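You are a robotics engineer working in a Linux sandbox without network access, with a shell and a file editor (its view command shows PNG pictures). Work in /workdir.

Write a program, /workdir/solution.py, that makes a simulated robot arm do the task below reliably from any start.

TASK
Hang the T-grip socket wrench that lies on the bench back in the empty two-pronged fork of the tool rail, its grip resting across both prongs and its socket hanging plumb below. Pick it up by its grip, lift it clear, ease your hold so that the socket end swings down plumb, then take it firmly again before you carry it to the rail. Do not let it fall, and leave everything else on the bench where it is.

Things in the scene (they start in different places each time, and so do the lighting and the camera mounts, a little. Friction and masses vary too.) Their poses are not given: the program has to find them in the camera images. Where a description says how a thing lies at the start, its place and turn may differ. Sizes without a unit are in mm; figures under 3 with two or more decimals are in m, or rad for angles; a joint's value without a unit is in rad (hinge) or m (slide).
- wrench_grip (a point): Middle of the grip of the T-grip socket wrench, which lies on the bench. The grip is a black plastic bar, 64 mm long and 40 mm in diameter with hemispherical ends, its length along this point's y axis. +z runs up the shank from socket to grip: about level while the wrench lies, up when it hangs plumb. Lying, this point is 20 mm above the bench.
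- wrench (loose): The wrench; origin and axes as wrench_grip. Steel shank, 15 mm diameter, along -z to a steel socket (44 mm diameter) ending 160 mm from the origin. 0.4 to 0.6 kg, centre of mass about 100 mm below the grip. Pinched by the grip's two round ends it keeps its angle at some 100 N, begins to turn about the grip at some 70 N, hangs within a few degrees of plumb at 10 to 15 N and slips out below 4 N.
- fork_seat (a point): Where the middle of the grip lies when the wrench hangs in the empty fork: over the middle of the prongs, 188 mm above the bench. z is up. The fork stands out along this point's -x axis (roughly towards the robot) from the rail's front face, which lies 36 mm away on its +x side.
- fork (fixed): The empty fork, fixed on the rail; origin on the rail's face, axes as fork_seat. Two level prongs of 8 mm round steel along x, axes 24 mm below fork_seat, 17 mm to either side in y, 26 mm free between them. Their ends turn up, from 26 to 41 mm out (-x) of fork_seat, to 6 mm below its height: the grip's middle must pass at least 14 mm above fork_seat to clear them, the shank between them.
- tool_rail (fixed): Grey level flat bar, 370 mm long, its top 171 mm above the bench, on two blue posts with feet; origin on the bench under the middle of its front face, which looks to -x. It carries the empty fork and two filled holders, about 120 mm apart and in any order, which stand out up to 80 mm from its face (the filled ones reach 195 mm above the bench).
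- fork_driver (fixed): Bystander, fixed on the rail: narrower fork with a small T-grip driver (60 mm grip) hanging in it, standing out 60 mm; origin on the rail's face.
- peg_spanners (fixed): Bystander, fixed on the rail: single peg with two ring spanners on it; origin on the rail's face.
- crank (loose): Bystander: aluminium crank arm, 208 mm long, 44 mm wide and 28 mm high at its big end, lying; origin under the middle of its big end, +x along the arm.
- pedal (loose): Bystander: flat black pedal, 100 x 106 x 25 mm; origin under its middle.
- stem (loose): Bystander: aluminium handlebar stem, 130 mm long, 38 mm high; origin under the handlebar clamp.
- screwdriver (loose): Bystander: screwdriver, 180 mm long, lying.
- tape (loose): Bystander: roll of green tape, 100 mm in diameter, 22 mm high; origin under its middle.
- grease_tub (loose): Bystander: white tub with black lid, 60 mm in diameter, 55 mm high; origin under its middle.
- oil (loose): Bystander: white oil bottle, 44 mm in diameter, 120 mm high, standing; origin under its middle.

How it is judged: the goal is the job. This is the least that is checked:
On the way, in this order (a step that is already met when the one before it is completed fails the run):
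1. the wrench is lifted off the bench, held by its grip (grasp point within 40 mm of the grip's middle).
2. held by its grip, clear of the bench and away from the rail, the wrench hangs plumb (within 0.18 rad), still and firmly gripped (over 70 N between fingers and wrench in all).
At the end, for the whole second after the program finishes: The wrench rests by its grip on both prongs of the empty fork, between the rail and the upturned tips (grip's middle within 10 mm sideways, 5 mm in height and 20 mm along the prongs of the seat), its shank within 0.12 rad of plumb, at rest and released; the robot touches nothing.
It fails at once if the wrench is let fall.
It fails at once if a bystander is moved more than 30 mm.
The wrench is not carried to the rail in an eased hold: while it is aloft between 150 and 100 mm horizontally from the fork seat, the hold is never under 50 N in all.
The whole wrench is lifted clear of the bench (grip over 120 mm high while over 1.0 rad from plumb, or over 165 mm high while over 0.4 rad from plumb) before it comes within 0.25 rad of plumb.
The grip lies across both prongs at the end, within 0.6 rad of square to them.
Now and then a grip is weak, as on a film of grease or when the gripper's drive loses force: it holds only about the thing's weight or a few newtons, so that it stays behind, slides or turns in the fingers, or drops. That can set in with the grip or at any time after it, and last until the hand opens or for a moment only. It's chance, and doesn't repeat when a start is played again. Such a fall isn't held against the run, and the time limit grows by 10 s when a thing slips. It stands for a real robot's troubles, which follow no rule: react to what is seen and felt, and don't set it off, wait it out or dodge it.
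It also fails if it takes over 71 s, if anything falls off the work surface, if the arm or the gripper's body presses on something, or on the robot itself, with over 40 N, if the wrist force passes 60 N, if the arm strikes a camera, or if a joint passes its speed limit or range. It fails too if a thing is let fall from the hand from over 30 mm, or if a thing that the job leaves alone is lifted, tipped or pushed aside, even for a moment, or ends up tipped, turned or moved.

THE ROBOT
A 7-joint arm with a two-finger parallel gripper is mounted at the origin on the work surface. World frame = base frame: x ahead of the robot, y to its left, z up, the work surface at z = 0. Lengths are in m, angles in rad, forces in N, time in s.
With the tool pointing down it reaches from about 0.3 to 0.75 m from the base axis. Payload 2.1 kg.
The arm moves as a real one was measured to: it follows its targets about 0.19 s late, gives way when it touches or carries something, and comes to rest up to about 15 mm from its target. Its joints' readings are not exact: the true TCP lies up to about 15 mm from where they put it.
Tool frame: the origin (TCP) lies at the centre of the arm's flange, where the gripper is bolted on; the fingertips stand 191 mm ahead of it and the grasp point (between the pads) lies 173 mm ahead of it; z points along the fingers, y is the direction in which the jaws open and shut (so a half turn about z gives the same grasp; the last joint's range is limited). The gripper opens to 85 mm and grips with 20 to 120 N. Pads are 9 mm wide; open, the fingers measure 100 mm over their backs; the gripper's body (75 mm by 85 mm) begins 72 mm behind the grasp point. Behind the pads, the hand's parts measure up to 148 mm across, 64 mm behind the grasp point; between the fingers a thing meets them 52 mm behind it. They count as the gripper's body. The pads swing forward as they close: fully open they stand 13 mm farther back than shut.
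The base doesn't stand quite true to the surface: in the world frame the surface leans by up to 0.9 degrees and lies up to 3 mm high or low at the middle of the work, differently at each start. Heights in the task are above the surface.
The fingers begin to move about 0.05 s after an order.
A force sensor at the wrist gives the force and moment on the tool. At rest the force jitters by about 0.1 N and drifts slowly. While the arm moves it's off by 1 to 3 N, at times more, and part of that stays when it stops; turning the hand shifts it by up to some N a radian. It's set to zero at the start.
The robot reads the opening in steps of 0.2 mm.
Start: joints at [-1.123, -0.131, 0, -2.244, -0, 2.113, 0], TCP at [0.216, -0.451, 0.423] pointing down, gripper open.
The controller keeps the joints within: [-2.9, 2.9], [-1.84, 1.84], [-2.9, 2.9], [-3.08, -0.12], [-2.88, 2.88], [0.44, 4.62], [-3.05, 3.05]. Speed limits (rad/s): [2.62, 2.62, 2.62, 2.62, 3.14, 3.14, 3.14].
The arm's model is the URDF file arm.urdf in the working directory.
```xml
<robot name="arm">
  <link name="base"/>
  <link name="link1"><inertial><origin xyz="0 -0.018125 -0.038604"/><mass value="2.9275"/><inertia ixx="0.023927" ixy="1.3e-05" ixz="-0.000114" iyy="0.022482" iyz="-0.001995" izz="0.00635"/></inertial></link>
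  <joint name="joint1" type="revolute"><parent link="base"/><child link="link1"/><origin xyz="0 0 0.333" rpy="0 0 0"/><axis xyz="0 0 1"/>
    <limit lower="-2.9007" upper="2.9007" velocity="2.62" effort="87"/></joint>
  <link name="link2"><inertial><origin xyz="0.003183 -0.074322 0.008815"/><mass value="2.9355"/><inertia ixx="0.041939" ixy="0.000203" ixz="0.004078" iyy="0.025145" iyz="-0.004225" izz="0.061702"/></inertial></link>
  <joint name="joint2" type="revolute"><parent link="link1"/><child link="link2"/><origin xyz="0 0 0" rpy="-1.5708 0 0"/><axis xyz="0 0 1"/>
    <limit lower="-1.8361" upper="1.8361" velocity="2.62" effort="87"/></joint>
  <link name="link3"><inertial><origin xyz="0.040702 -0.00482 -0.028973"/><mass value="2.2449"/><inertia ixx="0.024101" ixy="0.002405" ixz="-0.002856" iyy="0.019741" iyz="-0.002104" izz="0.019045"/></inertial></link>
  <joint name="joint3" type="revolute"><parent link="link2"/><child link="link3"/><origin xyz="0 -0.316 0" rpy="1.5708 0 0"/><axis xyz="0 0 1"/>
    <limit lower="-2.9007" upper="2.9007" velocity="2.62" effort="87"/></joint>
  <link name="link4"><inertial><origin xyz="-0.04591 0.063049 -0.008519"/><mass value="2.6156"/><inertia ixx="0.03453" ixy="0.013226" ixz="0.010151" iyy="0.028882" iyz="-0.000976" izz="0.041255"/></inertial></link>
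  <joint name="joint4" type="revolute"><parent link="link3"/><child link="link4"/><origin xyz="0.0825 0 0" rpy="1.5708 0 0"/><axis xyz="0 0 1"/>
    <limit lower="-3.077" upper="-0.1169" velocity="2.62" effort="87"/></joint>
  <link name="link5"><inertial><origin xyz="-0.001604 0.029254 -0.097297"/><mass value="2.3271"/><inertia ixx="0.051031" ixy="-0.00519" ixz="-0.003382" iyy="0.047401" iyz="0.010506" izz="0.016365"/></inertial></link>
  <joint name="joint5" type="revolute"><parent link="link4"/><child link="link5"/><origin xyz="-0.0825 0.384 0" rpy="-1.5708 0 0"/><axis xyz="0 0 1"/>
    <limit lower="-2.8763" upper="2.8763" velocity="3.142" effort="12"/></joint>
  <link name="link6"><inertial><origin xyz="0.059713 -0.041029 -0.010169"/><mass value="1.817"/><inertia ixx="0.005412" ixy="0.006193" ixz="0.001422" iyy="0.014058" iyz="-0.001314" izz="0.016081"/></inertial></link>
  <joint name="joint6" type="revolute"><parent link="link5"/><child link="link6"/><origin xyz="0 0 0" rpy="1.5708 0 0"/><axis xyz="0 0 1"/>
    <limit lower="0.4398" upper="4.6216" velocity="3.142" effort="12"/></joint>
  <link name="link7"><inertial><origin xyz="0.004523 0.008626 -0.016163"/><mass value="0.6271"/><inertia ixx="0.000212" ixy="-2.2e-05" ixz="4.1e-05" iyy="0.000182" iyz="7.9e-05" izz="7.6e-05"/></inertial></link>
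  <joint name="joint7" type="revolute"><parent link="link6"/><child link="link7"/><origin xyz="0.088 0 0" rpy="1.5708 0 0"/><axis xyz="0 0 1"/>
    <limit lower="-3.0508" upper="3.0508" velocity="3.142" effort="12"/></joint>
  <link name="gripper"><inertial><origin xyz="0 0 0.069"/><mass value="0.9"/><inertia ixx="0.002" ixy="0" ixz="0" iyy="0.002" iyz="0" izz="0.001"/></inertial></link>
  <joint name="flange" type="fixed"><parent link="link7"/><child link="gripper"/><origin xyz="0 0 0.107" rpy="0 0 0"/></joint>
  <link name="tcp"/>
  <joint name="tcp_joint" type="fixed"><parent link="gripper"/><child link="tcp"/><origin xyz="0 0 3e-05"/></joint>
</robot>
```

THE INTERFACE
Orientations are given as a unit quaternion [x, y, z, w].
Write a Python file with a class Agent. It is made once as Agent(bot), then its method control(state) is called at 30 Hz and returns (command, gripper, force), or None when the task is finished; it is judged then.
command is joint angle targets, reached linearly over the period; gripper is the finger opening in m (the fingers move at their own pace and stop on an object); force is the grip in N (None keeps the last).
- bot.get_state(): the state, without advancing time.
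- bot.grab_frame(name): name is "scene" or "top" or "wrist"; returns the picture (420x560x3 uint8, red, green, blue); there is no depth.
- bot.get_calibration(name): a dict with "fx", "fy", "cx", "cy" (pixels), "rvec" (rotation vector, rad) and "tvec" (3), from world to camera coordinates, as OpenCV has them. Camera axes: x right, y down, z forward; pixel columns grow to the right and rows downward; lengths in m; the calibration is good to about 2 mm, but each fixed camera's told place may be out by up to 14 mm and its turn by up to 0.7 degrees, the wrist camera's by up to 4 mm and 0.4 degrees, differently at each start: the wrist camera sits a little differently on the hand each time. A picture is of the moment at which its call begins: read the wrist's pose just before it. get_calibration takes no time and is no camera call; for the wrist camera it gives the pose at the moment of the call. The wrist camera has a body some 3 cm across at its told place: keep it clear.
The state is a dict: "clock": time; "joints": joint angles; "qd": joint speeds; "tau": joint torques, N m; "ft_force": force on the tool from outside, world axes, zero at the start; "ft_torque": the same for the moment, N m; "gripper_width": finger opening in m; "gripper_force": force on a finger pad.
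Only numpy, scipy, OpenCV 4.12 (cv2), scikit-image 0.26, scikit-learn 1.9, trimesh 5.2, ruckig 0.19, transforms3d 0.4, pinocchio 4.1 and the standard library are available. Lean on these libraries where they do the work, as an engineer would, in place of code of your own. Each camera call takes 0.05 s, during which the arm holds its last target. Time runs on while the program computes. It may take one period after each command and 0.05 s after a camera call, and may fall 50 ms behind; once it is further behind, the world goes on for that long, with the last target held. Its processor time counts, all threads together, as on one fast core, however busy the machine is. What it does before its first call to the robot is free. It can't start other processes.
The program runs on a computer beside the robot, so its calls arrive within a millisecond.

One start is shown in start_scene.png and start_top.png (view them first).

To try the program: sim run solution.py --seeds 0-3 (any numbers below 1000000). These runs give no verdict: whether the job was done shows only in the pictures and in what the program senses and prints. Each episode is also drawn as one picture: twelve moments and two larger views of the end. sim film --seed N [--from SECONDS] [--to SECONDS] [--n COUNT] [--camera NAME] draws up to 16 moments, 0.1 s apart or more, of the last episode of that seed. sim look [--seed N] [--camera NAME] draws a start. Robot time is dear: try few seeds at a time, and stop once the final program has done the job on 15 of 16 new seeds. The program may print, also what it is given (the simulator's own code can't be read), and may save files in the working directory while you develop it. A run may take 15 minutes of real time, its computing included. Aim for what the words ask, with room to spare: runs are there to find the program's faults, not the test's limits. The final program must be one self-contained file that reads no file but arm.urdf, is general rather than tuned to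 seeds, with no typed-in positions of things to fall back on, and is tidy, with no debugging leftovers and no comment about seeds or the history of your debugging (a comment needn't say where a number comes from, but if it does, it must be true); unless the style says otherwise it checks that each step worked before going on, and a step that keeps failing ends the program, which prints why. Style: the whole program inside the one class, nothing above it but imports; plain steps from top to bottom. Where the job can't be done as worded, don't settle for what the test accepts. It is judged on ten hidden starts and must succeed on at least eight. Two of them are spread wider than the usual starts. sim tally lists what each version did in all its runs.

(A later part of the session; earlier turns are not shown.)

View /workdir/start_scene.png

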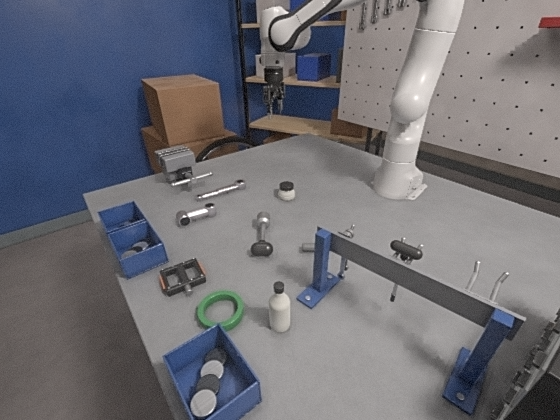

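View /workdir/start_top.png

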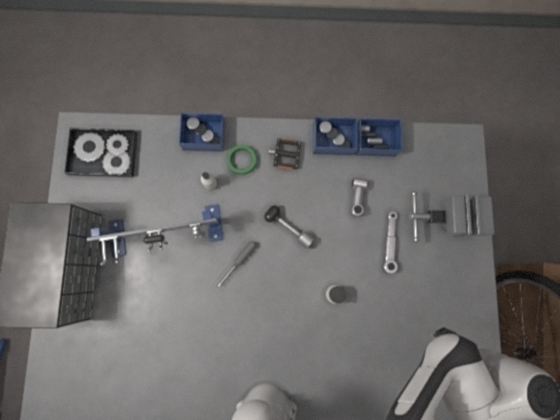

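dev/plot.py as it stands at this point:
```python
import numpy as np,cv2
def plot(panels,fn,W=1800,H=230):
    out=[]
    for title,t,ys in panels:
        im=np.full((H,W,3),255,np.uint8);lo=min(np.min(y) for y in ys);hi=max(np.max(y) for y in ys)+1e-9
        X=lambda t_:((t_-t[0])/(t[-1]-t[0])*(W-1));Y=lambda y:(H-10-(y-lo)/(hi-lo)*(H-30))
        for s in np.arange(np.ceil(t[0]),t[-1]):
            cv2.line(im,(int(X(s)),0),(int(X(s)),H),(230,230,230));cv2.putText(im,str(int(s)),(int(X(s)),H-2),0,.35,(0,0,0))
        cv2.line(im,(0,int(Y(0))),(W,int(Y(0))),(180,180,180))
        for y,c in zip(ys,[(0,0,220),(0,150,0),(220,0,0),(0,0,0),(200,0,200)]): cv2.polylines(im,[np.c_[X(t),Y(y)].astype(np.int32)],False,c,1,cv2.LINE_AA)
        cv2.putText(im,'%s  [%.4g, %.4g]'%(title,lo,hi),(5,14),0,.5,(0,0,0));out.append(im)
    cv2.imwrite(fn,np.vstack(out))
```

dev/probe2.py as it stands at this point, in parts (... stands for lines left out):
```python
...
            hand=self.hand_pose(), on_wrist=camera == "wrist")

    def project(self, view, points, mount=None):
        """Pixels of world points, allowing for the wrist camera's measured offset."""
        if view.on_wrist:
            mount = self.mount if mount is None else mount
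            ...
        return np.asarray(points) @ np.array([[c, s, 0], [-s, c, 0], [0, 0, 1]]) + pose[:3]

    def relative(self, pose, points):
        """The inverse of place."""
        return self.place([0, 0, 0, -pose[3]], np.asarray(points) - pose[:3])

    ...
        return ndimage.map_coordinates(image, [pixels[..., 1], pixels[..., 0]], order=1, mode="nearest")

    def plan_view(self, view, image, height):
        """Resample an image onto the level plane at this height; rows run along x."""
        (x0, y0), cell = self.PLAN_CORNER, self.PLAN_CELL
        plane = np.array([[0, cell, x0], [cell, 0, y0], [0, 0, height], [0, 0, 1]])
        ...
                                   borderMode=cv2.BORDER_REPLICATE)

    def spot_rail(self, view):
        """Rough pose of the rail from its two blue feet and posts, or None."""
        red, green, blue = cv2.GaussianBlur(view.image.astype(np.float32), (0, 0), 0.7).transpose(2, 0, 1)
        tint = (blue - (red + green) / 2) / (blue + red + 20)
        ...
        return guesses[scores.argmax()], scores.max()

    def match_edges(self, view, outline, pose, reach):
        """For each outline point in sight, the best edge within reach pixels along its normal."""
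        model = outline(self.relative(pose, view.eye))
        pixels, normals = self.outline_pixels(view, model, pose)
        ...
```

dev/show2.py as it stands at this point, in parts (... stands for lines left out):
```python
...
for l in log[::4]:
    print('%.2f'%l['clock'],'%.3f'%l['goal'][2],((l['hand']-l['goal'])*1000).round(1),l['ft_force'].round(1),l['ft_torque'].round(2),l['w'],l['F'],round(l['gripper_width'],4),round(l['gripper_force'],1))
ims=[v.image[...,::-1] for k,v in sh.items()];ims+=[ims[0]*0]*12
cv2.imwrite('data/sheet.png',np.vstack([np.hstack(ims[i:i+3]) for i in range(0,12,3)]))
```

```bash
cd /workdir; cat > solution.py <<'E'
from collections import deque
from types import SimpleNamespace

import cv2
import numpy as np
import pinocchio as pin
from ruckig import InputParameter, Ruckig, Trajectory
from scipy import ndimage
from scipy.optimize import least_squares


class Agent:
    """Hangs the T-grip wrench in the empty fork of the tool rail.

    The hand always points down, so every pose is (x, y, z, yaw). The hand's pose is that of
    its grasp point; a lying wrench's is its grip's middle and the heading towards its socket.
    The steps are generators that yield once per control period; job() lists them in order.
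    """

    class Setback(Exception):
        """A step did not work."""

    ATTEMPTS = 4
    PERIOD = 1 / 30

    GRIP_RADIUS = 0.020
    WRENCH_LENGTH = 0.160
    SEAT_HEIGHT = 0.188
    SEAT_TO_RAIL = 0.036
    HOLDER_PITCH = 0.120

    CARRY_HEIGHT = 0.30      # the hanging socket clears the tallest loose thing
    STAND_OFF = 0.088        # in front of the seat, where the socket clears the prongs' tips
    ENTRY_HEIGHT = 0.040     # above the seat, while the shank goes between the prongs

    GRASP_DEPTH = 0.173
    OPEN = 0.085
    FIRM = 120.0
    EASED = 13.0

    LAG = np.array([0.18, 0.24, 0.19, 0.23, 0.19, 0.17, 0.19])
    FRICTION = np.array([0.006, 0.009, 0.0, 0.012, 0.0, 0.012, 0.007])
    TRIMMED = [0, 1, 3, 5, 6]
    JOINT_SPEED = np.array([1.1, 1.1, 1.1, 1.1, 1.5, 1.5, 1.9])
    JOINT_LOW = np.array([-2.85, -1.79, -2.85, -3.03, -2.83, 0.49, -3.025])
    JOINT_HIGH = np.array([2.85, 1.79, 2.85, -0.17, 2.83, 4.57, 3.025])
    WRIST_RANGE = 3.0

    CAMERA_ON_HAND = np.array([-0.085, -0.022, 0.155])
    HAND_ROW = 340           # below this row of the wrist picture there is only the hand
    PLAN_CORNER = np.array([-0.1, -1.05])
    PLAN_CELL = 0.0025
    PLAN_SHAPE = (460, 840)

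    def __init__(self, bot):
        self.model = pin.buildModelFromUrdf("arm.urdf")
        self.data = self.model.createData()
        self.tcp = self.model.getFrameId("tcp")
        self.bot = bot
        self.opening = self.OPEN
        self.holding = False
        self.mount, self.mount_known = np.zeros(2), False
        self.loads = deque(maxlen=4)
        self.steps = self.job()

    def control(self, state):
        self.state = state
        self.loads.append(np.r_[state["ft_force"], state["ft_torque"]])
        try:
            next(self.steps)
        except StopIteration:
            return None
        return self.servo(), self.opening, self.FIRM

    # ------------------------------------------------------------------ the job

    def job(self):
        self.start_servo()
        self.park = self.goal.copy()
        overview = self.look("top")
        try:
            yield from self.find_fork(overview)
        except self.Setback as reason:
            print(f"Giving up: {reason}.")
            return
        for attempt in range(1, self.ATTEMPTS + 1):
            try:
                yield from self.find_wrench(overview)
                yield from self.pick_up()
                yield from self.lift_clear(overview)
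                yield from self.swing_plumb()
                yield from self.carry_to_fork()
                yield from self.hang_in_fork()
                yield from self.check_hanging()
                print(f"The wrench hangs in the fork after {self.state['clock']:.1f} s.")
                return
            except self.Setback as reason:
                print(f"Attempt {attempt} failed at {self.state['clock']:.1f} s: {reason}.")
                yield from self.back_off()
                overview = self.look("top")
        print("Giving up: every attempt failed.")

    def find_fork(self, overview):
        """Find the rail from above, then its empty fork with the wrist camera."""
        rail = self.spot_rail(overview)
        if rail is None:
            raise self.Setback("the rail is not in the top picture")
        spots = self.grid(np.arange(-0.035, 0.036, 0.005), np.arange(-0.17, 0.17, 0.002), [0], [-0.06, 0, 0.06])
        guesses = np.c_[self.place(rail, spots[:, :3] + [-self.SEAT_TO_RAIL, 0, self.SEAT_HEIGHT]),
                        rail[3] + spots[:, 3]]
        for sideways in (0, -0.08, 0.08):
            yield from self.move(self.facing(self.place(rail, [-0.12, sideways, 0.31]), rail[3] + np.pi))
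            yield from self.settle(0.008)
            view = self.look()
            guess, _ = self.best_guess(view, self.fork_outline, guesses)
            self.seat, quality = self.fit([view], self.fork_outline, guess, (3, 2, 1.5), 0.004)
            if quality > 0.6:
                slot = round(self.relative(rail, self.seat[:3])[1] / self.HOLDER_PITCH)
                self.seat[3] = (self.seat[3] + rail[3]) / 2
                middle = self.place(self.seat, [self.SEAT_TO_RAIL, -slot * self.HOLDER_PITCH, -self.SEAT_HEIGHT])
                self.rail = np.r_[middle, self.seat[3]]
                return
        raise self.Setback("no empty fork is to be seen on the rail")

    def find_wrench(self, overview):
        """Hover over the wrench, turned for the grasp, and measure its pose."""
        for guess in self.spot_wrench(overview)[:3]:
            hover = 0.15 if self.rail_gap(guess[:3]) > 0.11 else 0.24
            grasp = self.grasp_pose(guess)
            first = grasp if self.mount_known else self.facing(grasp, grasp[3] + np.pi)
            yield from self.move(np.r_[first[:2], 0.25, first[3]])
            yield from self.move(np.r_[first[:2], hover, first[3]])
            yield from self.settle(0.008)
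            view = self.look()
            wrench = self.find_grip(view, guess, 0.045)
            if wrench is None:
                yield from self.move(np.r_[first[:2], 0.25, first[3]])
                continue
            wrench[3] = guess[3] + self.wrap(2 * (wrench[3] - guess[3])) / 2
            grasp = self.grasp_pose(wrench)
            yield from self.move(np.r_[grasp[:2], hover, grasp[3]])
            yield from self.settle(0.004)
            if not self.mount_known:
                # Two views half a turn apart show where the camera really sits on the hand.
                wrench, _ = self.fit([view, self.look()], self.grip_outline, wrench, (12, 6, 3, 2), calibrate=True)
                self.mount_known = abs(self.goal[3] - first[3]) > 1.5
            self.wrench = wrench
            return
        raise self.Setback("the wrench is not to be seen")

    def pick_up(self):
        """Come down around the lying grip and pinch its two ends."""
        self.wrench = yield from self.take_grip(self.wrench)
        self.bench = self.wrench[2] - self.GRIP_RADIUS

    def take_grip(self, grip):
        """Centre the open hand on the grip by sight and close it. Returns the grip's pose."""
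        for height, tolerance in ((0.05, 0.002), (0.002, 0.001), (0.002, 0.001), (0.002, 0.001)):
            start = self.load()
            target = np.r_[grip[:2], grip[2] + height, self.goal[3] + self.wrap(2 * (grip[3] - self.goal[3])) / 2]
            if (yield from self.move(target, 0.2 if height > 0.01 else 0.07, 0.8,
                                     until=lambda: np.linalg.norm((self.load() - start)[:3]) > 8)):
                raise self.Setback("the hand touched something on its way down")
            yield from self.settle(tolerance, 2.0)
            view = self.look()
            grip, quality = self.fit([view], self.grip_outline, grip, (8, 4, 2))
            if quality < 0.6:
                raise self.Setback("the grip was lost from sight")
            miss = abs(self.relative(view.hand, grip[:3]))
            if (miss < [0.0013, 0.003, 0.0045]).all() and abs(np.sin(grip[3] - view.hand[3])) < 0.025:
                break
        if (miss > [0.003, 0.006, 0.008]).any():
            raise self.Setback("the hand would not centre on the grip")
        self.unloaded = self.load()
        if not (yield from self.close_hand()):
            raise self.Setback("the grip is not held firmly")
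        self.holding = True
        return grip

    def lift_clear(self, overview):
        """Lift the wrench level and take it to a free place for the swing."""
        self.swing_spot = self.free_place(overview)
        lying = self.goal.copy()

        def sagging():
            torque = self.relative([0, 0, 0, self.wrench[3]], (self.load() - self.unloaded)[3:])[1]
            return self.hand_pose()[2] > lying[2] + 0.015 and abs(torque) < 0.15

        low = lying + [0, 0, 0.04, 0]
        out = np.r_[self.place(self.wrench, [-self.room_to_lift(), 0, 0])[:2], low[2:]]
        high = out + [0, 0, 0.125, 0]
        path = [high] if np.linalg.norm(out - low) < 0.005 else [low, out, high]
        for pose in path:
            if (yield from self.move(pose, 0.11, 0.5, until=sagging)):
                yield from self.set_down(lying[2])
                raise self.Setback("the wrench turned in the fingers as it was lifted")
        yield from self.move(np.r_[self.goal[:2], self.CARRY_HEIGHT, self.goal[3]], 0.25, 0.8)
        turn = np.arctan2(*self.swing_spot[::-1]) - np.arctan2(self.goal[1], self.goal[0])
        yield from self.move(np.r_[self.swing_spot, self.CARRY_HEIGHT, self.goal[3] + turn], 0.3, 0.7)
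        yield from self.settle(0.006)
        if self.load()[2] - self.unloaded[2] > -2:
            self.holding = False
            raise self.Setback("the wrench's weight is not on the hand")

    def swing_plumb(self):
        """Ease the hold until the socket hangs plumb, then take the wrench firmly again."""
        for force in (self.EASED, self.EASED - 3, self.EASED - 4):
            yield from self.ease(force)
            yield from self.wait(0.7)
            hang = self.measure_hang()
            if hang is not None and abs(hang.lean[0]) < 0.05:
                break
        firm = yield from self.close_hand()
        self.hang = self.measure_hang()
        if self.hang is None or np.hypot(*self.hang.lean) > 0.11:
            yield from self.set_down(self.bench + self.GRIP_RADIUS)
            raise self.Setback("the wrench does not hang plumb")
        if not firm or self.hang.grip[2] < -0.009:
            yield from self.renew_hold()

    def carry_to_fork(self):
        """Carry the hanging wrench, around the rail's end if need be, to the front of the fork."""
        front = self.facing(self.place(self.seat, [-0.115, 0, self.CARRY_HEIGHT - self.SEAT_HEIGHT]),
                            self.seat[3] + np.pi)
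        for _ in range(3):
            here = self.relative(self.rail, self.goal[:3])
            route = [front]
            if here[0] > -0.15:
                corner = self.place(self.rail, [-0.15, np.clip(here[1], -0.3, 0.3), here[2]])
                route.insert(0, self.part_way(corner, front))
            for pose in route:
                if (yield from self.move(pose, 0.35, 0.8, until=lambda: self.state["gripper_force"] < 60)):
                    break
            else:
                return
            for corner in route[-2::-1]:
                yield from self.move(self.part_way(corner, self.goal), 0.3, 0.6)
            yield from self.move(self.part_way(np.r_[self.swing_spot, self.CARRY_HEIGHT], self.goal), 0.3, 0.6)
            yield from self.renew_hold()
        yield from self.set_down(self.bench + self.GRIP_RADIUS)
        raise self.Setback("the hold keeps weakening")

    def hang_in_fork(self):
        """Thread the shank between the prongs, lower the grip onto them and let go."""
        yield from self.move(self.hand_for([-self.STAND_OFF, 0, self.ENTRY_HEIGHT]), 0.2, 0.8)
        for _ in range(3):
            yield from self.settle(0.003)
            self.sight_fork()
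            self.hang = self.measure_hang() or self.hang
            yield from self.move(self.hand_for([-0.062, 0, self.ENTRY_HEIGHT]), 0.06, 0.4)
            yield from self.settle(0.0015, 1.5)
            start = self.load()
            blocked = yield from self.move(self.hand_for([-0.002, 0, self.ENTRY_HEIGHT - 0.01]), 0.05, 0.4,
                                           until=lambda: np.linalg.norm((self.load() - start)[:2]) > 6)
            if not blocked:
                yield from self.move(self.hand_for([-0.002, 0, 0.014]), 0.06, 0.4)
                yield from self.settle(0.002, 0.8)
                if (yield from self.lower_onto(self.hand_for([-0.002, 0, -0.016]), 0.018)):
                    break
                yield from self.move(self.hand_for([-0.002, 0, self.ENTRY_HEIGHT]), 0.08, 0.4)
            yield from self.move(self.hand_for([-self.STAND_OFF, 0, self.ENTRY_HEIGHT]), 0.08, 0.4)
        else:
            yield from self.set_down(self.bench + self.GRIP_RADIUS)
            raise self.Setback("the wrench would not go into the fork")
        yield from self.let_go()
        yield from self.move(self.goal + [0, 0, 0.07, 0], 0.15, 0.8)

    def check_hanging(self):
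        """See that the wrench was left on the seat."""
        yield from self.settle(0.005)
        grip = self.find_grip(self.look(), self.seat, 0.024)
        if grip is None or (abs(self.relative(self.seat, grip[:3])) > [0.022, 0.01, 0.02]).any():
            raise self.Setback("the wrench is not on the seat")

    # ------------------------------------------------------------------ holding and recovering

    def load(self):
        """The wrist's force and moment, lightly smoothed."""
        return np.mean(self.loads, axis=0)

    def close_hand(self):
        """Close with full force. Returns whether something of the grip's size is held firmly."""
        self.opening, self.trimming = 0.0, False
        firm = 0
        for _ in range(30):
            yield from self.tick()
            firm = firm + 1 if self.state["gripper_force"] > 90 and self.state["gripper_width"] > 0.05 else 0
            if firm == 10:
                break
        self.trimming = True
        return firm == 10

    def ease(self, force):
        """Open in small steps until a pad's force is down to this; the drive does not yield by itself."""
        self.opening = self.opening or self.state["gripper_width"]
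        for _ in range(45):
            pressing = self.state["gripper_force"]
            if pressing < force + 1.5:
                return
            self.opening += 0.0002 * (3 if pressing > 90 else 1)
            yield from self.wait(0.1 if pressing > 25 else 0.17)

    def lower_onto(self, pose, speed):
        """Go down towards pose until something takes the wrench's weight. Returns whether it did."""
        start = self.load()[2]
        self.trimming = False
        landed = yield from self.move(pose, speed, 0.4, until=lambda: self.load()[2] - start > 3)
        if landed:
            yield from self.move(np.r_[self.goal[:2], self.goal[2] + 0.15 * speed, self.goal[3]], 0.1, 2)
        return landed

    def let_go(self):
        """Open slowly at first, so that the wrench can settle, then fully."""
        self.holding = False
        yield from self.ease(6)
        yield from self.wait(0.3)
        self.opening = self.OPEN
        yield from self.wait(0.4)
        self.trimming = True

    def set_down(self, height):
        """Lower the wrench until the bench carries it, and let go."""
        yield from self.lower_onto(np.r_[self.goal[:2], height, self.goal[3]], 0.06)
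        yield from self.let_go()

    def renew_hold(self):
        """Stand the hanging wrench on its socket, open the hand and take the grip anew."""
        print("The hold is poor: taking the grip anew.")
        standing = self.bench + self.WRENCH_LENGTH
        yield from self.move(np.r_[self.goal[:2], standing + 0.035, self.goal[3]], 0.2, 0.6)
        yield from self.set_down(standing - 0.025)
        grip = self.find_grip(self.look(), self.hand_pose(), 0.02)
        if grip is None:
            raise self.Setback("the wrench did not stay standing")
        yield from self.take_grip(grip)
        yield from self.move(np.r_[self.goal[:2], self.CARRY_HEIGHT, self.goal[3]], 0.2, 0.6)
        yield from self.swing_plumb()

    def back_off(self):
        """Open the hand and take the arm out of the top camera's view."""
        self.holding, self.opening, self.trimming = False, self.OPEN, True
        yield from self.wait(0.3)
        yield from self.move(np.r_[self.goal[:2], max(self.goal[2], 0.26), self.goal[3]], 0.3)
        yield from self.move(self.part_way(self.park, self.goal))
        yield from self.settle(0.01)

    # ------------------------------------------------------------------ places

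    def rail_gap(self, points):
        """Level distance from the rail with its holders."""
        local = self.relative(self.rail, points)
        return np.hypot(np.maximum(abs(local[..., 0] + 0.024) - 0.058, 0), np.maximum(abs(local[..., 1]) - 0.185, 0))

    def grasp_pose(self, wrench):
        """Of the two ways round to pinch the grip, the one that suits camera and last joint best."""
        hanging_turn = self.wrap(np.arctan2(self.seat[1], self.seat[0]) - self.seat[3] - np.pi)

        def cost(pose):
            turn = np.arctan2(pose[1], pose[0]) - pose[3]
            crowding = max(0, 0.06 - self.rail_gap(self.place(pose, self.CAMERA_ON_HAND)))
            return 200 * crowding + 10 * (abs(turn) > 2.85) + abs(turn - hanging_turn)

        return min((self.facing(wrench, wrench[3] + half) for half in (0, np.pi)), key=cost)

    def room_to_lift(self):
        """How far to draw the wrench back by its grip before nothing on the rail is above it."""
        backs = np.arange(0, 0.16, 0.01)
        gaps = np.array([self.rail_gap(self.place(self.wrench, self.grid([0.08 - back, 0.12 - back, 0.15 - back],
                                                                         [0], [0]))).min() for back in backs])
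        return backs[np.argmax(gaps > 0.03)]

    def free_place(self, overview):
        """A place well away from the rail and on the way to the fork, over bare bench."""
        light = np.log(self.plan_view(overview, overview.grey, 0.02) + 5)
        bare = (ndimage.gaussian_gradient_magnitude(light, 1.2) < 0.04).astype(np.uint8)
        ends = (self.place(self.wrench, [[0, 0, 0], [0.15, 0, 0]])[:, :2] - self.PLAN_CORNER) / self.PLAN_CELL
        cv2.line(bare, *map(tuple, ends[:, ::-1].astype(int).tolist()), 1, 44)
        room = cv2.distanceTransform(bare, cv2.DIST_L2, 3) * self.PLAN_CELL
        spots = self.grid(np.arange(0.3, 0.61, 0.02), np.arange(-0.5, 0.5, 0.02), [0])
        spots = spots[(abs(np.linalg.norm(spots, axis=1) - 0.49) < 0.13) & (self.rail_gap(spots) > 0.19)]
        way_there = self.rail_gap(np.linspace(self.wrench[:3], spots, 8)).min(axis=0)
        detour = np.linalg.norm(spots - self.wrench[:3], axis=1) + np.linalg.norm(spots - self.seat[:3], axis=1)
        room = self.sample(room, ((spots[:, :2] - self.PLAN_CORNER) / self.PLAN_CELL)[:, ::-1])
        return spots[np.argmax(np.minimum(room, 0.18) + np.minimum(way_there, 0.06) - 0.1 * detour), :2]

    def hand_for(self, offset):
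        """The hand's pose that holds the wrench at this offset from the seat, camera over the rail."""
        turn = self.goal[3] + self.wrap(self.seat[3] + np.pi - self.goal[3])
        target = self.place(self.seat, offset)
        bearing = np.arctan2(target[1], target[0])
        yaw = np.clip(turn, bearing - self.WRIST_RANGE, bearing + self.WRIST_RANGE)
        shank = self.hang.grip + [0, 0.03 * self.hang.lean[1], 0]
        return np.r_[target - self.place([0, 0, 0, yaw], shank), yaw]

    def facing(self, point, yaw):
        """The hand's pose at point with this yaw, or as near to it as the last joint can turn."""
        bearing = np.arctan2(point[1], point[0])
        return np.r_[point[:3], bearing - np.clip(self.wrap(bearing - yaw), -self.WRIST_RANGE, self.WRIST_RANGE)]

    def part_way(self, point, pose):
        """The hand's pose at point, with the last joint turned at most 1.5 rad towards where pose has it."""
        now, then = (np.arctan2(p[1], p[0]) - p[3] for p in (self.goal, pose))
        return np.r_[point[:3], np.arctan2(point[1], point[0]) - now - np.clip(then - now, -1.5, 1.5)]

    @staticmethod
    def place(pose, points):
        """World positions of points given in the frame of a pose."""
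        c, s = np.cos(pose[3]), np.sin(pose[3])
        return np.asarray(points) @ np.array([[c, s, 0], [-s, c, 0], [0, 0, 1]]) + pose[:3]

    def relative(self, pose, points):
        """The inverse of place."""
        return self.place([0, 0, 0, -pose[3]], np.asarray(points) - pose[:3])

    @staticmethod
    def wrap(angle):
        return (angle + np.pi) % (2 * np.pi) - np.pi

    @staticmethod
    def grid(*axes):
        return np.stack(np.meshgrid(*axes, indexing="ij"), -1).reshape(-1, len(axes))

    # ------------------------------------------------------------------ motion

    def start_servo(self):
        self.joints = np.array(self.state["joints"], float)
        self.goal = self.hand_pose()
        self.history = deque([(self.state["clock"] - 1, self.joints)], maxlen=15)
        self.readings = deque([self.joints], maxlen=3)
        self.trim, self.drag = np.zeros(7), np.zeros(7)
        self.trimming = True

    def servo(self):
        """Joint targets: the plan, a push against friction along it, and a slow trim for what is left."""
        now, measured = self.state["clock"], np.array(self.state["joints"], float)
        self.drag = np.clip(self.drag + (self.joints - self.history[-1][1]) / 0.002, -1, 1)
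        self.history.append((now, self.joints))
        self.readings.append(measured)
        if self.trimming:
            times, plan = zip(*self.history)
            due = np.array([np.interp(now - lag, times, joint) for lag, joint in zip(self.LAG, np.transpose(plan))])
            jacobian = pin.computeFrameJacobian(self.model, self.data, measured, self.tcp, pin.LOCAL)
            jacobian = np.r_[jacobian[:3] + np.cross(jacobian[3:].T, [0, 0, self.GRASP_DEPTH]).T, 0.1 * jacobian[3:]]
            error = np.zeros(7)
            error[self.TRIMMED] = np.linalg.lstsq(jacobian[:, self.TRIMMED], jacobian @ (due - measured))[0]
            stuck = abs(measured - self.readings[0]) < 0.0002
            gain = np.where(stuck, 4, 2) * self.PERIOD / (1 + ((self.joints - due) / 0.02) ** 2)
            self.trim = np.clip(self.trim + gain * np.sign(error) * np.clip(abs(error) - 0.0005, 0, 0.015), -0.06, 0.06)
        return np.clip(self.joints + self.trim + self.FRICTION * self.drag, self.JOINT_LOW, self.JOINT_HIGH)

    def hand_pose(self):
        """The hand's pose from the joint readings."""
        joints = np.array(self.bot.get_state()["joints"], float)
        pin.framesForwardKinematics(self.model, self.data, joints)
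        tool = self.data.oMf[self.tcp]
        yaw, about = np.arctan2(tool.rotation[1, 0], tool.rotation[0, 0]), joints[0] - joints[6]
        return np.r_[tool.translation + self.GRASP_DEPTH * tool.rotation[:, 2], about + self.wrap(yaw - about)]

    def solve(self, pose, joints):
        """Joint angles near these for a pose of the hand, with the elbow upright."""
        c, s = np.cos(pose[3]), np.sin(pose[3])
        rotation = np.array([[c, s, 0], [s, -c, 0], [0, 0, -1]])
        for _ in range(4):
            jacobian = pin.computeFrameJacobian(self.model, self.data, joints, self.tcp, pin.LOCAL_WORLD_ALIGNED)
            tool = pin.updateFramePlacement(self.model, self.data, self.tcp)
            error = np.r_[pose[:3] + [0, 0, self.GRASP_DEPTH] - tool.translation,
                          pin.log3(rotation @ tool.rotation.T), -joints[2]]
            square = np.vstack([jacobian, np.eye(7)[2]])
            change = np.linalg.solve(square.T @ square + 1e-4 * np.eye(7), square.T @ error)
            joints = np.clip(joints + change, self.JOINT_LOW, self.JOINT_HIGH)
        return joints

    def move(self, pose, speed=0.6, acceleration=1.5, until=None):
        """Move the hand in a straight line. Returns True if until() ended the move early."""
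        start = self.goal.copy()
        path = [self.joints]
        for share in np.linspace(0.1, 1, 10):
            path.append(self.solve(start + share * (pose - start), path[-1]))
        turning_time = np.max(abs(np.diff(path, axis=0)) * 10 / self.JOINT_SPEED) + 1e-4
        length = np.linalg.norm((pose - start)[:3]) + 1e-4
        order, profile = InputParameter(1), Trajectory(1)
        order.target_position = [1.0]
        order.max_velocity = [min(speed / length, 1 / turning_time)]
        order.max_acceleration = [min(acceleration / length, 3 / turning_time)]
        order.max_jerk = [6 * order.max_acceleration[0]]
        Ruckig(1).calculate(order, profile)
        for time in np.arange(self.PERIOD, profile.duration + self.PERIOD, self.PERIOD):
            self.goal = start + profile.at_time(min(time, profile.duration))[0][0] * (pose - start)
            self.joints = self.solve(self.goal, self.joints)
            yield from self.tick()
            if until is not None and until():
                return True
        return False

    def settle(self, tolerance, patience=1.0):
        """Wait until the hand is at rest within tolerance of its goal, or until patience runs out."""
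        recent = deque(maxlen=4)
        for _ in range(round(patience / self.PERIOD)):
            yield from self.tick()
            recent.append((self.hand_pose() - self.goal) * [1, 1, 0.5, 0.08])
            at_rest = len(recent) == 4 and np.linalg.norm(np.ptp(recent, axis=0)) < 0.3 * tolerance
            if at_rest and np.linalg.norm(recent[-1]) < tolerance:
                return

    def wait(self, seconds):
        for _ in range(round(seconds / self.PERIOD)):
            yield from self.tick()

    def tick(self):
        """Let one period pass, and notice if the wrench has left the fingers."""
        yield
        if self.holding and self.state["gripper_width"] < 0.045:
            raise self.Setback("the wrench slipped out of the fingers")

    # ------------------------------------------------------------------ seeing the things

    def spot_rail(self, view):
        """Rough pose of the rail from its two blue feet and posts, or None."""
        red, green, blue = cv2.GaussianBlur(view.image.astype(np.float32), (0, 0), 0.7).transpose(2, 0, 1)
        tint = (blue - (red + green) / 2) / (blue + red + 20)
        mask = tint - np.median(tint[140:, 100:-100]) > 0.04
        filled = ndimage.binary_fill_holes(ndimage.binary_closing(mask, iterations=2)).astype(np.uint8)
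        too_wide = cv2.dilate(cv2.morphologyEx(filled, cv2.MORPH_OPEN, np.ones((23, 23))), np.ones((13, 13)))
        painted = (mask & (too_wide == 0)).astype(np.float32)
        nearby = cv2.dilate(painted, np.ones((7, 7)))
        cells = 2 * np.argwhere(self.plan_view(view, nearby, 0.005)[::2, ::2] > 0.5)
        spots = self.PLAN_CORNER + cells * self.PLAN_CELL
        right = np.c_[spots, np.zeros(len(spots))][np.hypot(*spots.T) < 0.9]
        foot = self.grid([-0.073, -0.05, -0.03, -0.01, 0.01, 0.033], [-0.015, 0.015], [0.005])
        post = self.grid([-0.02], [0], [0.06, 0.11, 0.17])
        around = np.r_[self.grid([-0.092, 0.052], [-0.015, 0, 0.015], [0]),
                       self.grid([-0.07, -0.05, 0.03], [-0.035, 0.035], [0])]
        marks, weights = np.r_[foot, post, around], np.r_[np.full(15, 1 / 15), np.full(12, -1 / 12)]
        best, best_score = None, 0.3
        for yaw in np.arange(-1.2, 1.2, 0.02):
            turn = np.array([0, 0, 0, yaw])
            left = right + self.place(turn, [0, 0.32, 0])
            paired = self.sample(nearby, self.project(view, left)) > 0.5
            if not paired.any():
                continue
            scores = [self.sample(painted, self.project(view, side[paired, None] + self.place(turn, marks))) @ weights
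                      for side in (right, left)]
            score = (scores[0] + scores[1] + np.minimum(*scores)) / 3
            if score.max() > best_score:
                best_score = score.max()
                best = np.r_[right[paired][score.argmax()] + self.place(turn, [-0.04, 0.16, 0]), yaw]
        return best

    def spot_wrench(self, view):
        """Rough poses of things within reach that look like the lying wrench, likeliest first."""
        plan = self.plan_view(view, view.grey, self.GRIP_RADIUS).astype(np.uint8)
        light = np.log(plan + np.float32(5))
        shade = np.log(cv2.medianBlur(plan, 51) + np.float32(5)) - light
        blob = cv2.GaussianBlur(shade, (0, 0), 4)
        cells = np.argwhere((blob == cv2.dilate(blob, np.ones((9, 9)))) & (blob > 0.2))
        spots = self.PLAN_CORNER + cells * self.PLAN_CELL
        in_reach = (spots[:, 0] > 0.2) & (abs(np.hypot(*spots.T) - 0.52) < 0.27)
        under_arm = np.linalg.norm(spots - self.park[:2] * 1.4, axis=1) < 0.2
        black = np.clip(shade / 0.7, 0, 1)
        edges = np.clip(cv2.GaussianBlur(ndimage.gaussian_gradient_magnitude(light, 0.8), (0, 0), 1) / 0.06, 0, 1)

        def capsule(radius):
            end = radius * np.exp(1j * np.linspace(0, np.pi, 7)) + 0.012j
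            return np.r_[end, -end]

        def points(xs, ys):
            return self.grid(xs, ys) @ [1, 1j]

        socket = [0.125, 0.14, 0.155]
        cues = [(1.0, black, np.r_[capsule(0.015), capsule(0.008)]),
                (-1.0, black, capsule(0.028)),
                (0.6, edges, points(np.linspace(0.03, 0.11, 9), [-0.006, 0.006])),
                (-0.6, edges, points(np.linspace(0.04, 0.1, 7), [-0.024, 0.024])),
                (0.5, edges, np.r_[points(socket, [-0.02, 0.02]), points([0.159], [-0.01, 0.01])]),
                (-0.5, edges, np.r_[points(socket, [-0.038, 0.038]), points([0.178], [-0.01, 0.01])])]
        headings = np.arange(-np.pi, np.pi, 0.06)
        shifts = self.grid(range(-3, 4), range(-3, 4))
        found = []
        for cell in cells[in_reach & ~under_arm]:
            score = 0
            for weight, image, marks in cues:
                turned = np.exp(1j * headings)[:, None] * marks / self.PLAN_CELL
                rows = np.rint(turned.real).astype(int) + (cell[0] + shifts[:, 0, None, None])
                columns = np.rint(turned.imag).astype(int) + (cell[1] + shifts[:, 1, None, None])
                score = score + weight * image[rows, columns].mean(axis=-1)
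            by_heading = score.max(axis=0)
            peaks = by_heading == ndimage.maximum_filter1d(by_heading, 15, mode="wrap")
            for j in np.flatnonzero(peaks & (by_heading > 0.6)):
                spot = self.PLAN_CORNER + (cell + shifts[score[:, j].argmax()]) * self.PLAN_CELL
                found.append((by_heading[j], np.r_[spot, self.GRIP_RADIUS, headings[j]]))
        steps = np.arange(-2, 3)
        nudges = self.grid(0.002 * steps, 0.002 * steps, [0], 0.05 * steps)
        ranked = []
        for score, pose in sorted(found, key=lambda item: -item[0])[:14]:
            pose, strength = self.best_guess(view, self.wrench_outline, pose + nudges)
            ranked.append((score + 2 * strength, pose))
        poses = []
        for _, pose in sorted(ranked, key=lambda item: -item[0]):
            if all(np.linalg.norm((pose - better)[:2]) > 0.03 for better in poses):
                poses.append(pose)
        return poses

    def find_grip(self, view, near, radius):
        """The grip's pose (either way round) within radius of near, or None."""
        steps = np.arange(-radius, radius + 0.001, 0.003)
        guesses = near + self.grid(steps, steps, [0], np.arange(-6, 6) * np.pi / 12)
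        guess, _ = self.best_guess(view, self.grip_outline, guesses, blur=2)
        grip, quality = self.fit([view], self.grip_outline, guess, (8, 4, 2, 2))
        return grip if quality > 0.65 and abs(grip[2] - near[2]) < 0.035 else None

    def measure_hang(self):
        """Where the held grip is in the hand and how its shank leans (rad), or None if no socket is below it."""
        view = self.look()
        grip, quality = self.fit([view], self.grip_outline, view.hand, (10, 5, 2), 0.005)
        if quality < 0.4:
            return None
        shifts = self.place([0, 0, 0, view.hand[3]],
                            self.grid(np.arange(-0.04, 0.016, 0.001), np.arange(-0.02, 0.021, 0.001), [0]))
        below, strength = self.best_guess(view, self.socket_outline, grip + np.c_[shifts, np.zeros(len(shifts))])
        if strength < 0.2:
            return None
        lean = self.relative([0, 0, 0, view.hand[3]], below[:3] - grip[:3])[:2] / 0.145
        return SimpleNamespace(grip=self.relative(view.hand, grip[:3]), lean=lean)

    def sight_fork(self):
        """Measure the seat again from just in front of it."""
        view = self.look()
        shifts = self.place([0, 0, 0, self.seat[3]],
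                            self.grid(np.arange(-0.009, 0.01, 0.0015), np.arange(-0.009, 0.01, 0.001), [0]))
        guess, _ = self.best_guess(view, self.fork_outline, self.seat + np.c_[shifts, np.zeros(len(shifts))])
        seat, quality = self.fit([view], self.fork_outline, guess, (3, 2, 1.5), 0.001)
        if quality > 0.5:
            self.seat[:3] = seat[:3]

    # ------------------------------------------------------------------ outlines
    # An outline is a thing's silhouette as seen from an eye in its own frame. Each row holds
    # a point, its outward normal, and 1 if the thing is black there.

    def grip_outline(self, eye):
        ends = np.vstack([self.cap_outline(eye, np.array([0, 0.012 * side, 0]), [0, side, 0], self.GRIP_RADIUS, 30)
                          for side in (-1, 1)])
        ends[:, 6] = 1
        return ends

    def wrench_outline(self, eye):
        return np.r_[self.grip_outline(eye),
                     self.rod_outline(eye, [0.045, 0, 0], [0.105, 0, 0.001], 0.0075, 12),
                     self.rod_outline(eye, [0.128, 0, 0.002], [0.155, 0, 0.002], 0.022, 6)]

    def socket_outline(self, eye):
        """The socket hanging below the grip, as far as it shows from above."""
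        angles = np.arctan2(eye[1], eye[0]) + np.linspace(-1.4, 1.4, 24)
        normals = np.c_[np.cos(angles), np.sin(angles), np.zeros(24)]
        return np.r_[np.c_[0.022 * normals - [0, 0, self.WRENCH_LENGTH], normals, np.zeros(24)],
                     self.rod_outline(eye, [0, 0, -0.125], [0, 0, -0.155], 0.022, 6)]

    def fork_outline(self, eye):
        parts = []
        for side in (-1, 1):
            root, bend = [0.029, 0.017 * side, -0.024], [-0.023, 0.017 * side, -0.024]
            foot, tip = np.array([-0.029, 0.0178 * side, -0.0204]), np.array([-0.041, 0.021 * side, -0.006])
            parts += [self.rod_outline(eye, root, bend, 0.004, 14), self.rod_outline(eye, foot, tip, 0.004, 5),
                      self.cap_outline(eye, tip, tip - foot, 0.004, 7)]
        return np.vstack(parts)

    @staticmethod
    def rod_outline(eye, start, end, radius, count):
        axis = np.subtract(end, start) / np.linalg.norm(np.subtract(end, start))
        sight = (eye - start) - axis * ((eye - start) @ axis)
        lean = radius / np.linalg.norm(sight)
        sight /= np.linalg.norm(sight)
        normals = np.repeat([sight * lean + side * np.cross(axis, sight) * np.sqrt(1 - lean ** 2)
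                             for side in (-1, 1)], count, axis=0)
        return np.c_[np.tile(np.linspace(start, end, count), (2, 1)) + radius * normals, normals, np.zeros(2 * count)]

    @staticmethod
    def cap_outline(eye, centre, outward, radius, count):
        sight = eye - centre
        lean = radius / np.linalg.norm(sight)
        sight /= np.linalg.norm(sight)
        across = np.cross(outward, sight) / np.linalg.norm(np.cross(outward, sight))
        angles = np.linspace(-1.5, 1.5, count)[:, None]
        rim = np.cos(angles) * np.cross(sight, across) + np.sin(angles) * across
        normals = sight * lean + rim * np.sqrt(1 - lean ** 2)
        return np.c_[centre + radius * normals, normals, np.zeros(count)]

    # ------------------------------------------------------------------ pictures

    def look(self, camera="wrist"):
        """Take a picture, with its projection matrix and the hand's pose."""
        hand, told = self.hand_pose(), self.bot.get_calibration(camera)
        image = self.bot.grab_frame(camera)
        rotation = cv2.Rodrigues(np.asarray(told["rvec"], float))[0]
        lens = np.array([[told["fx"], 0, told["cx"]], [0, told["fy"], told["cy"]], [0, 0, 1]])
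        return SimpleNamespace(image=image, grey=image.mean(axis=2, dtype=np.float32), hand=hand,
                               matrix=lens @ np.c_[rotation, told["tvec"]], eye=-rotation.T @ told["tvec"],
                               on_wrist=camera == "wrist")

    def project(self, view, points, mount=None):
        """Pixels of world points, allowing for the wrist camera's measured offset."""
        if view.on_wrist:
            points = points - self.place([0, 0, 0, view.hand[3]], np.r_[self.mount if mount is None else mount, 0])
        scaled = points @ view.matrix[:, :3].T + view.matrix[:, 3]
        return scaled[..., :2] / scaled[..., 2:]

    @staticmethod
    def sample(image, pixels):
        return ndimage.map_coordinates(image, [pixels[..., 1], pixels[..., 0]], order=1, mode="nearest")

    def plan_view(self, view, image, height):
        """Resample an image onto the level plane at this height; rows run along x."""
        (x0, y0), cell = self.PLAN_CORNER, self.PLAN_CELL
        plane = np.array([[0, cell, x0], [cell, 0, y0], [0, 0, height], [0, 0, 1]])
        return cv2.warpPerspective(image, view.matrix @ plane, self.PLAN_SHAPE[::-1],
                                   flags=cv2.INTER_LINEAR | cv2.WARP_INVERSE_MAP, borderMode=cv2.BORDER_REPLICATE)

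    def outline_pixels(self, view, outline, pose):
        """An outline at a pose, with its pixels and its outward directions in the picture."""
        model = outline(self.relative(pose, view.eye))
        pixels = self.project(view, self.place(pose, model[:, :3]))
        normals = self.project(view, self.place(pose, model[:, :3] + 0.001 * model[:, 3:6])) - pixels
        return model, pixels, normals / np.linalg.norm(normals, axis=1, keepdims=True)

    def best_guess(self, view, outline, guesses, blur=0.9):
        """The one of these poses at which the outline lies best along edges, and how well (at most 1)."""
        light = cv2.GaussianBlur(np.log(view.grey + 5), (0, 0), blur)
        slopes = np.gradient(light)
        scores = np.zeros(len(guesses))
        for yaw in np.unique(guesses[:, 3]):
            same = guesses[:, 3] == yaw
            model, _, normals = self.outline_pixels(view, outline, guesses[same].mean(axis=0))
            pixels = self.project(view, guesses[same, None, :3] + self.place([0, 0, 0, yaw], model[:, :3]))
            down, right = (self.sample(slope, pixels) for slope in slopes)
            across = right * normals[:, 0] + down * normals[:, 1]
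            along = abs(right * normals[:, 1] - down * normals[:, 0])
            rising = np.where(model[:, 6] > 0, across, abs(across))
            scores[same] = ((rising - along) / (abs(across) + along + 0.03)).mean(axis=1)
        return guesses[scores.argmax()], scores.max()

    def match_edges(self, view, outline, pose, reach):
        """For each outline point in sight, the best edge within reach pixels along its normal."""
        model, pixels, normals = self.outline_pixels(view, outline, pose)
        steps = np.arange(-reach - 0.5, reach + 0.6, 0.25)
        smooth = cv2.GaussianBlur(view.grey, (0, 0), 0.7)
        lines, tangents = pixels[:, None] + steps[:, None] * normals[:, None], normals[:, None, ::-1] * [1, -1]
        profile = np.mean([self.sample(smooth, lines + side * tangents) for side in (-1, 0, 1)], axis=0)
        rise = (profile[:, 4:] - profile[:, :-4]) / (profile[:, 4:] + profile[:, :-4] + 60)
        rise = np.where(model[:, 6:] > 0, rise, abs(rise))
        steps = steps[2:-2]
        best = (rise * (1 - 0.4 * (steps / reach) ** 2)).argmax(axis=1)
        in_sight = (pixels > 4).all(axis=1) & (pixels < [view.grey.shape[1] - 5, self.HAND_ROW]).all(axis=1)
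        use = in_sight & (rise[np.arange(len(best)), best] > 0.01)
        # Blur lets the bright surroundings eat about half a pixel into a black thing.
        edges = pixels + (steps[best] + 0.5 * model[:, 6])[:, None] * normals
        return SimpleNamespace(points=model[use, :3], normals=normals[use], edges=edges[use], tried=in_sight.sum())

    def fit(self, views, outline, pose, reaches, height_error=0.02, calibrate=False):
        """Refine a pose against the edges in the views. Returns it and the share of the outline that fits.

        With calibrate, the wrist camera's offset on the hand is fitted too.
        """
        values = start = np.r_[pose, self.mount]
        spread = np.array([0.05, 0.05, height_error, 0.5] + [0.01 if calibrate else 1e-6] * 2)

        def misses(values):
            return np.concatenate([
                np.sum((self.project(view, self.place(values, match.points), values[4:]) - match.edges)
                       * match.normals, axis=1) for view, match in zip(views, matches)])

        for reach in reaches:
            matches = [self.match_edges(view, outline, values[:4], reach) for view in views]
            change = least_squares(lambda x: np.r_[misses(start + x * spread), x], (values - start) / spread,
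                                   loss="cauchy", f_scale=reach / 4, max_nfev=12).x
            values = start + change * spread
            if calibrate:
                self.mount = values[4:]
        return values[:4], np.sum(abs(misses(values)) < 1.0) / max(40, sum(match.tried for match in matches))
E
cat > dev/dbg.py <<'E'
import pickle,time,os,zlib
exec(open('solution.py').read())
Base=Agent
np.set_printoptions(precision=4,suppress=True,linewidth=200)
class Agent(Base):
    def __init__(s,bot):
        super().__init__(bot); s.log=[]; s.shots=[]; s.notes=[]
        for n in 'find_fork find_wrench pick_up lift_clear swing_plumb carry_to_fork hang_in_fork check_hanging back_off renew_hold let_go lower_onto set_down'.split():
            def w(*a,f=getattr(s,n),n=n):
                s.note('>'+n); return (yield from f(*a))
            setattr(s,n,w)
    def note(s,*a): s.notes.append('%5.1f '%s.state['clock']+' '.join(str(x) for x in a))
    def look(s,c='wrist'):
        v=super().look(c); s.shots.append((s.state['clock'],v)); return v
    def fit(s,views,o,*a,**k):
        p,q=super().fit(views,o,*a,**k)
        s.note('fit',o.__name__,p,'q%.2f'%q,'inhand',(s.relative(views[-1].hand,p[:3])*1e3).round(1),'%.3f'%(s.wrap(2*(p[3]-views[-1].hand[3]))/2),s.mount*1e3 if k else '')
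        views[-1].__dict__.setdefault('marks',[]).append(s.outline_pixels(views[-1],o,p)[1]); return p,q
    def best_guess(s,v,o,*a,**k):
        p,q=super().best_guess(v,o,*a,**k)
        if v.on_wrist:
            s.note('guess',o.__name__,'%.2f'%q)
            if 'socket' in o.__name__: v.__dict__.setdefault('marks',[]).append(s.outline_pixels(v,o,p)[1])
        return p,q
    def measure_hang(s):
        h=super().measure_hang(); s.note('hang',h,'F%.1f w%.4f'%(s.state['gripper_force'],s.state['gripper_width'])); return h
    def control(s,st):
        try: r=super().control(st)
        except Exception:
            import traceback; print(traceback.format_exc()); r=None
        s.log.append(dict(st,goal=s.goal.copy(),hand=s.hand_pose(),q=s.joints.copy(),trim=s.trim.copy(),w=s.opening))
        if r is None or st['clock']>88:
            s.look('scene')
            tag='%d_%04d'%(time.time(),zlib.crc32(s.shots[0][1].image.tobytes())%10000)
            print('TAG',tag)
            for _,v in s.shots: v.grey=None
            pickle.dump((s.log,s.shots,s.notes),open('data/r_%s.pkl'%tag,'wb')); return None
        return r
E
cat > dev/show.py <<'E'
import pickle,cv2,numpy as np,sys,glob
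sys.path.insert(0,'dev');from plot import plot
f=sorted(glob.glob('data/r_*%s*.pkl'%(sys.argv[1] if len(sys.argv)>1 else '')))[-1]
log,sh,notes=pickle.load(open(f,'rb'));print(f);print('\n'.join(notes))
ims=[]
for t,v in sh:
    im=v.image[...,::-1].copy()
    for m in getattr(v,'marks',[]):
        for x in m[::2]: cv2.circle(im,tuple(x.round().astype(int).tolist()),0,(0,0,255),-1)
    cv2.putText(im,'%.1f'%t,(5,15),0,.5,(0,255,255));ims.append(im[:360,30:510])
while len(ims)%4: ims.append(ims[0]*0)
cv2.imwrite('data/sheet.png',np.vstack([np.hstack(ims[i:i+4]) for i in range(0,len(ims),4)]))
g=lambda k:np.array([l[k] for l in log]);t=g('clock');e=np.clip((g('hand')-g('goal'))*1e3,-12,12)
plot([('goal z',t,[g('goal')[:,2],g('hand')[:,2]]),('err xyz mm',t,list(e.T[:3])),('force',t,list(g('ft_force').T)),('torque',t,list(g('ft_torque').T)),('padF',t,[g('gripper_force')]),('width',t,[np.clip(g('gripper_width'),.052,.068)*1e3]),('trim',t,list(g('trim').T[[0,1,3,5,6]]))],'data/plot.png')
E
sim run dev/dbg.py --seeds 5; python dev/show.py
```

View /workdir/data/sheet.png

View /workdir/data/plot.png

```text
seed 5: stopped at 81.00 s: out of time (81.0 s, 1.91 s of it while the program computed)
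  peaks (forces smoothed over 0.04 s; joint_speed as a share of its limit): {'wrist_N': 18.83, 'joint_speed': 0.6}
  printed:
    Attempt 1 failed at 21.7 s: the wrench turned in the fingers as it was lifted.
    Attempt 2 failed at 37.1 s: the wrench turned in the fingers as it was lifted.
    Attempt 3 failed at 49.1 s: the wrench slipped out of the fingers.
seed 5 drawn, picture: /workdir/pics/film_6_5.png
1 run
Traceback (most recent call last):
  File "/workdir/dev/show.py", line 3, in <module>
    f=sorted(glob.glob('data/r_*%s*.pkl'%(sys.argv[1] if len(sys.argv)>1 else '')))[-1]
      ~~~~~~~~~~~~~~~~~~~~~~~~~~~~~~~~~~~~~~~~~~~~~~~~~~~~~~~~~~~~~~~~~~~~~~~~~~~~~^^^^
IndexError: list index out of range
```

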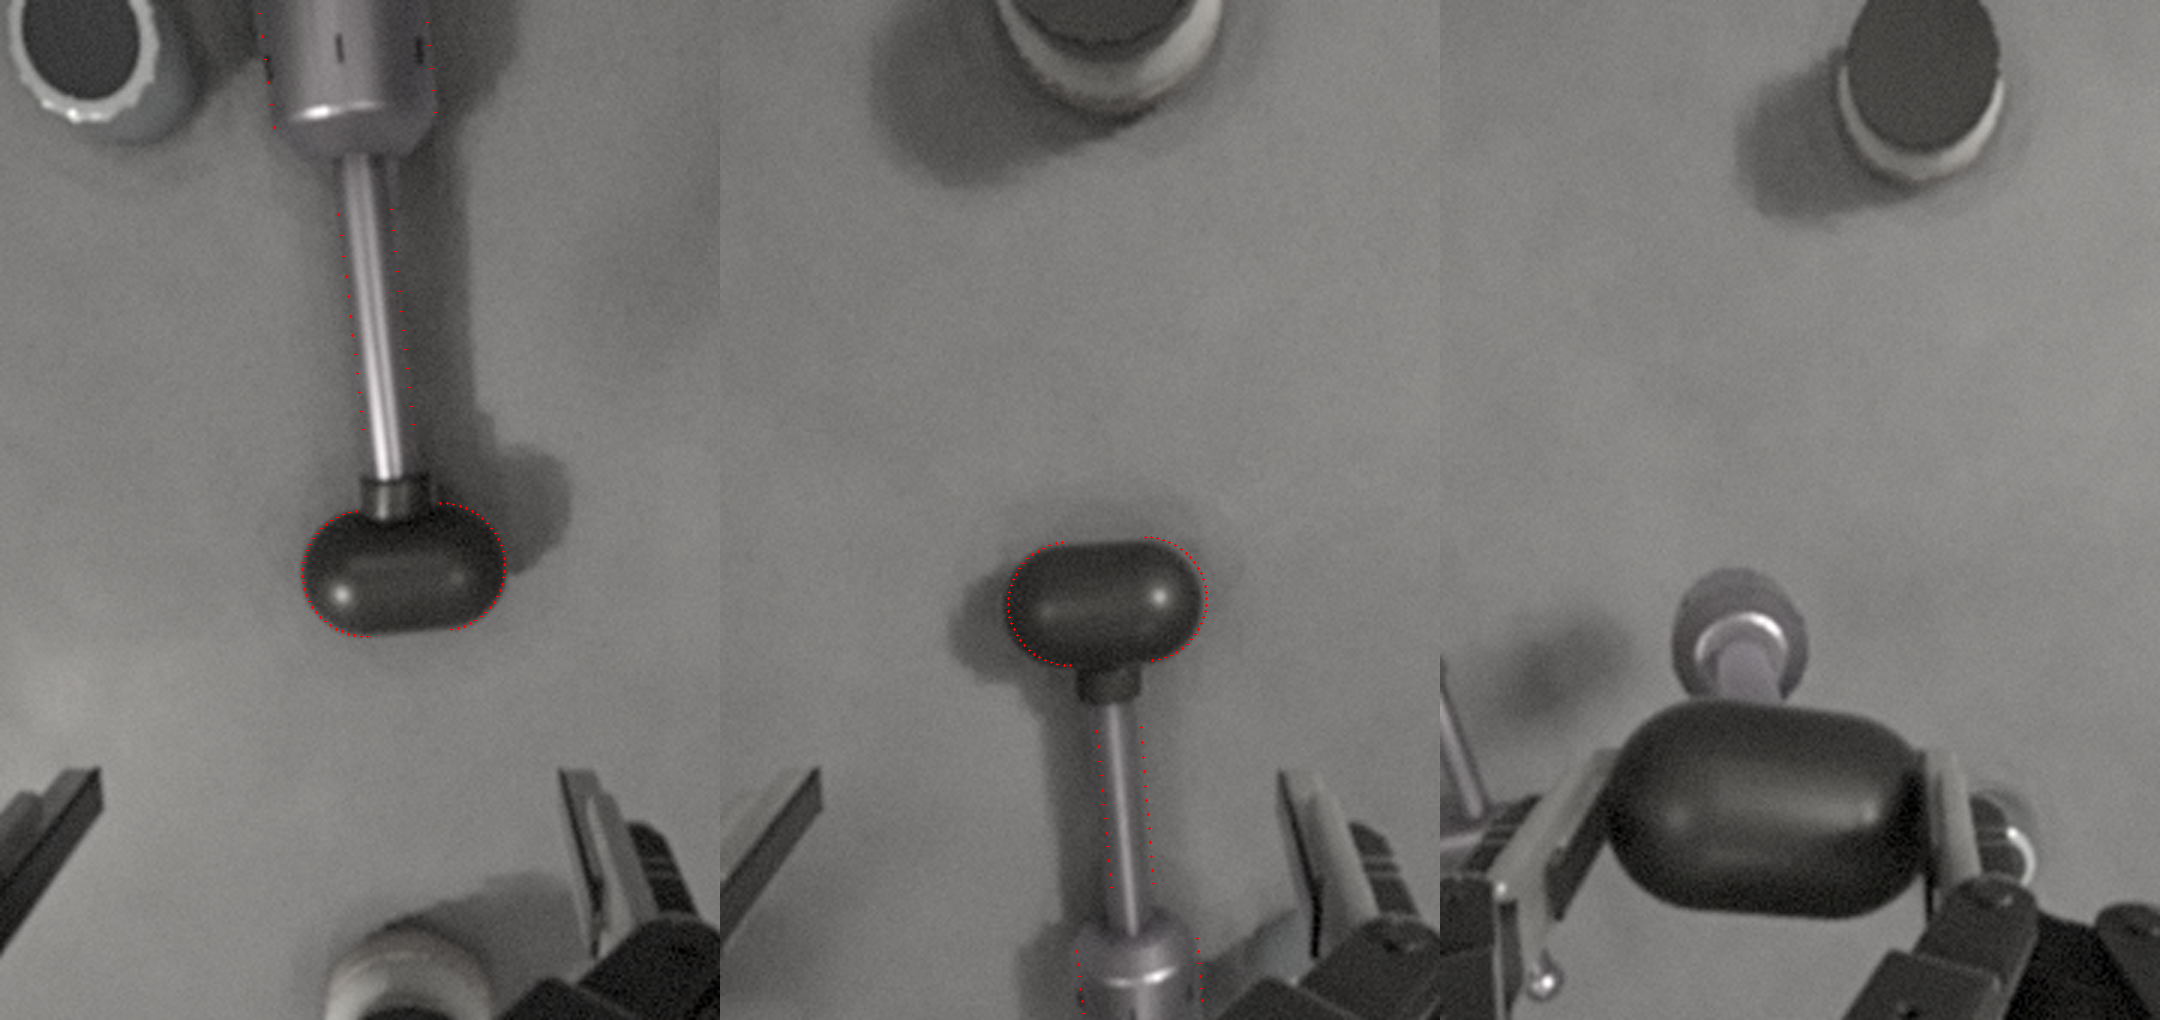

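```text
The path /workdir/data/plot.png does not exist. Please provide a valid path.
```

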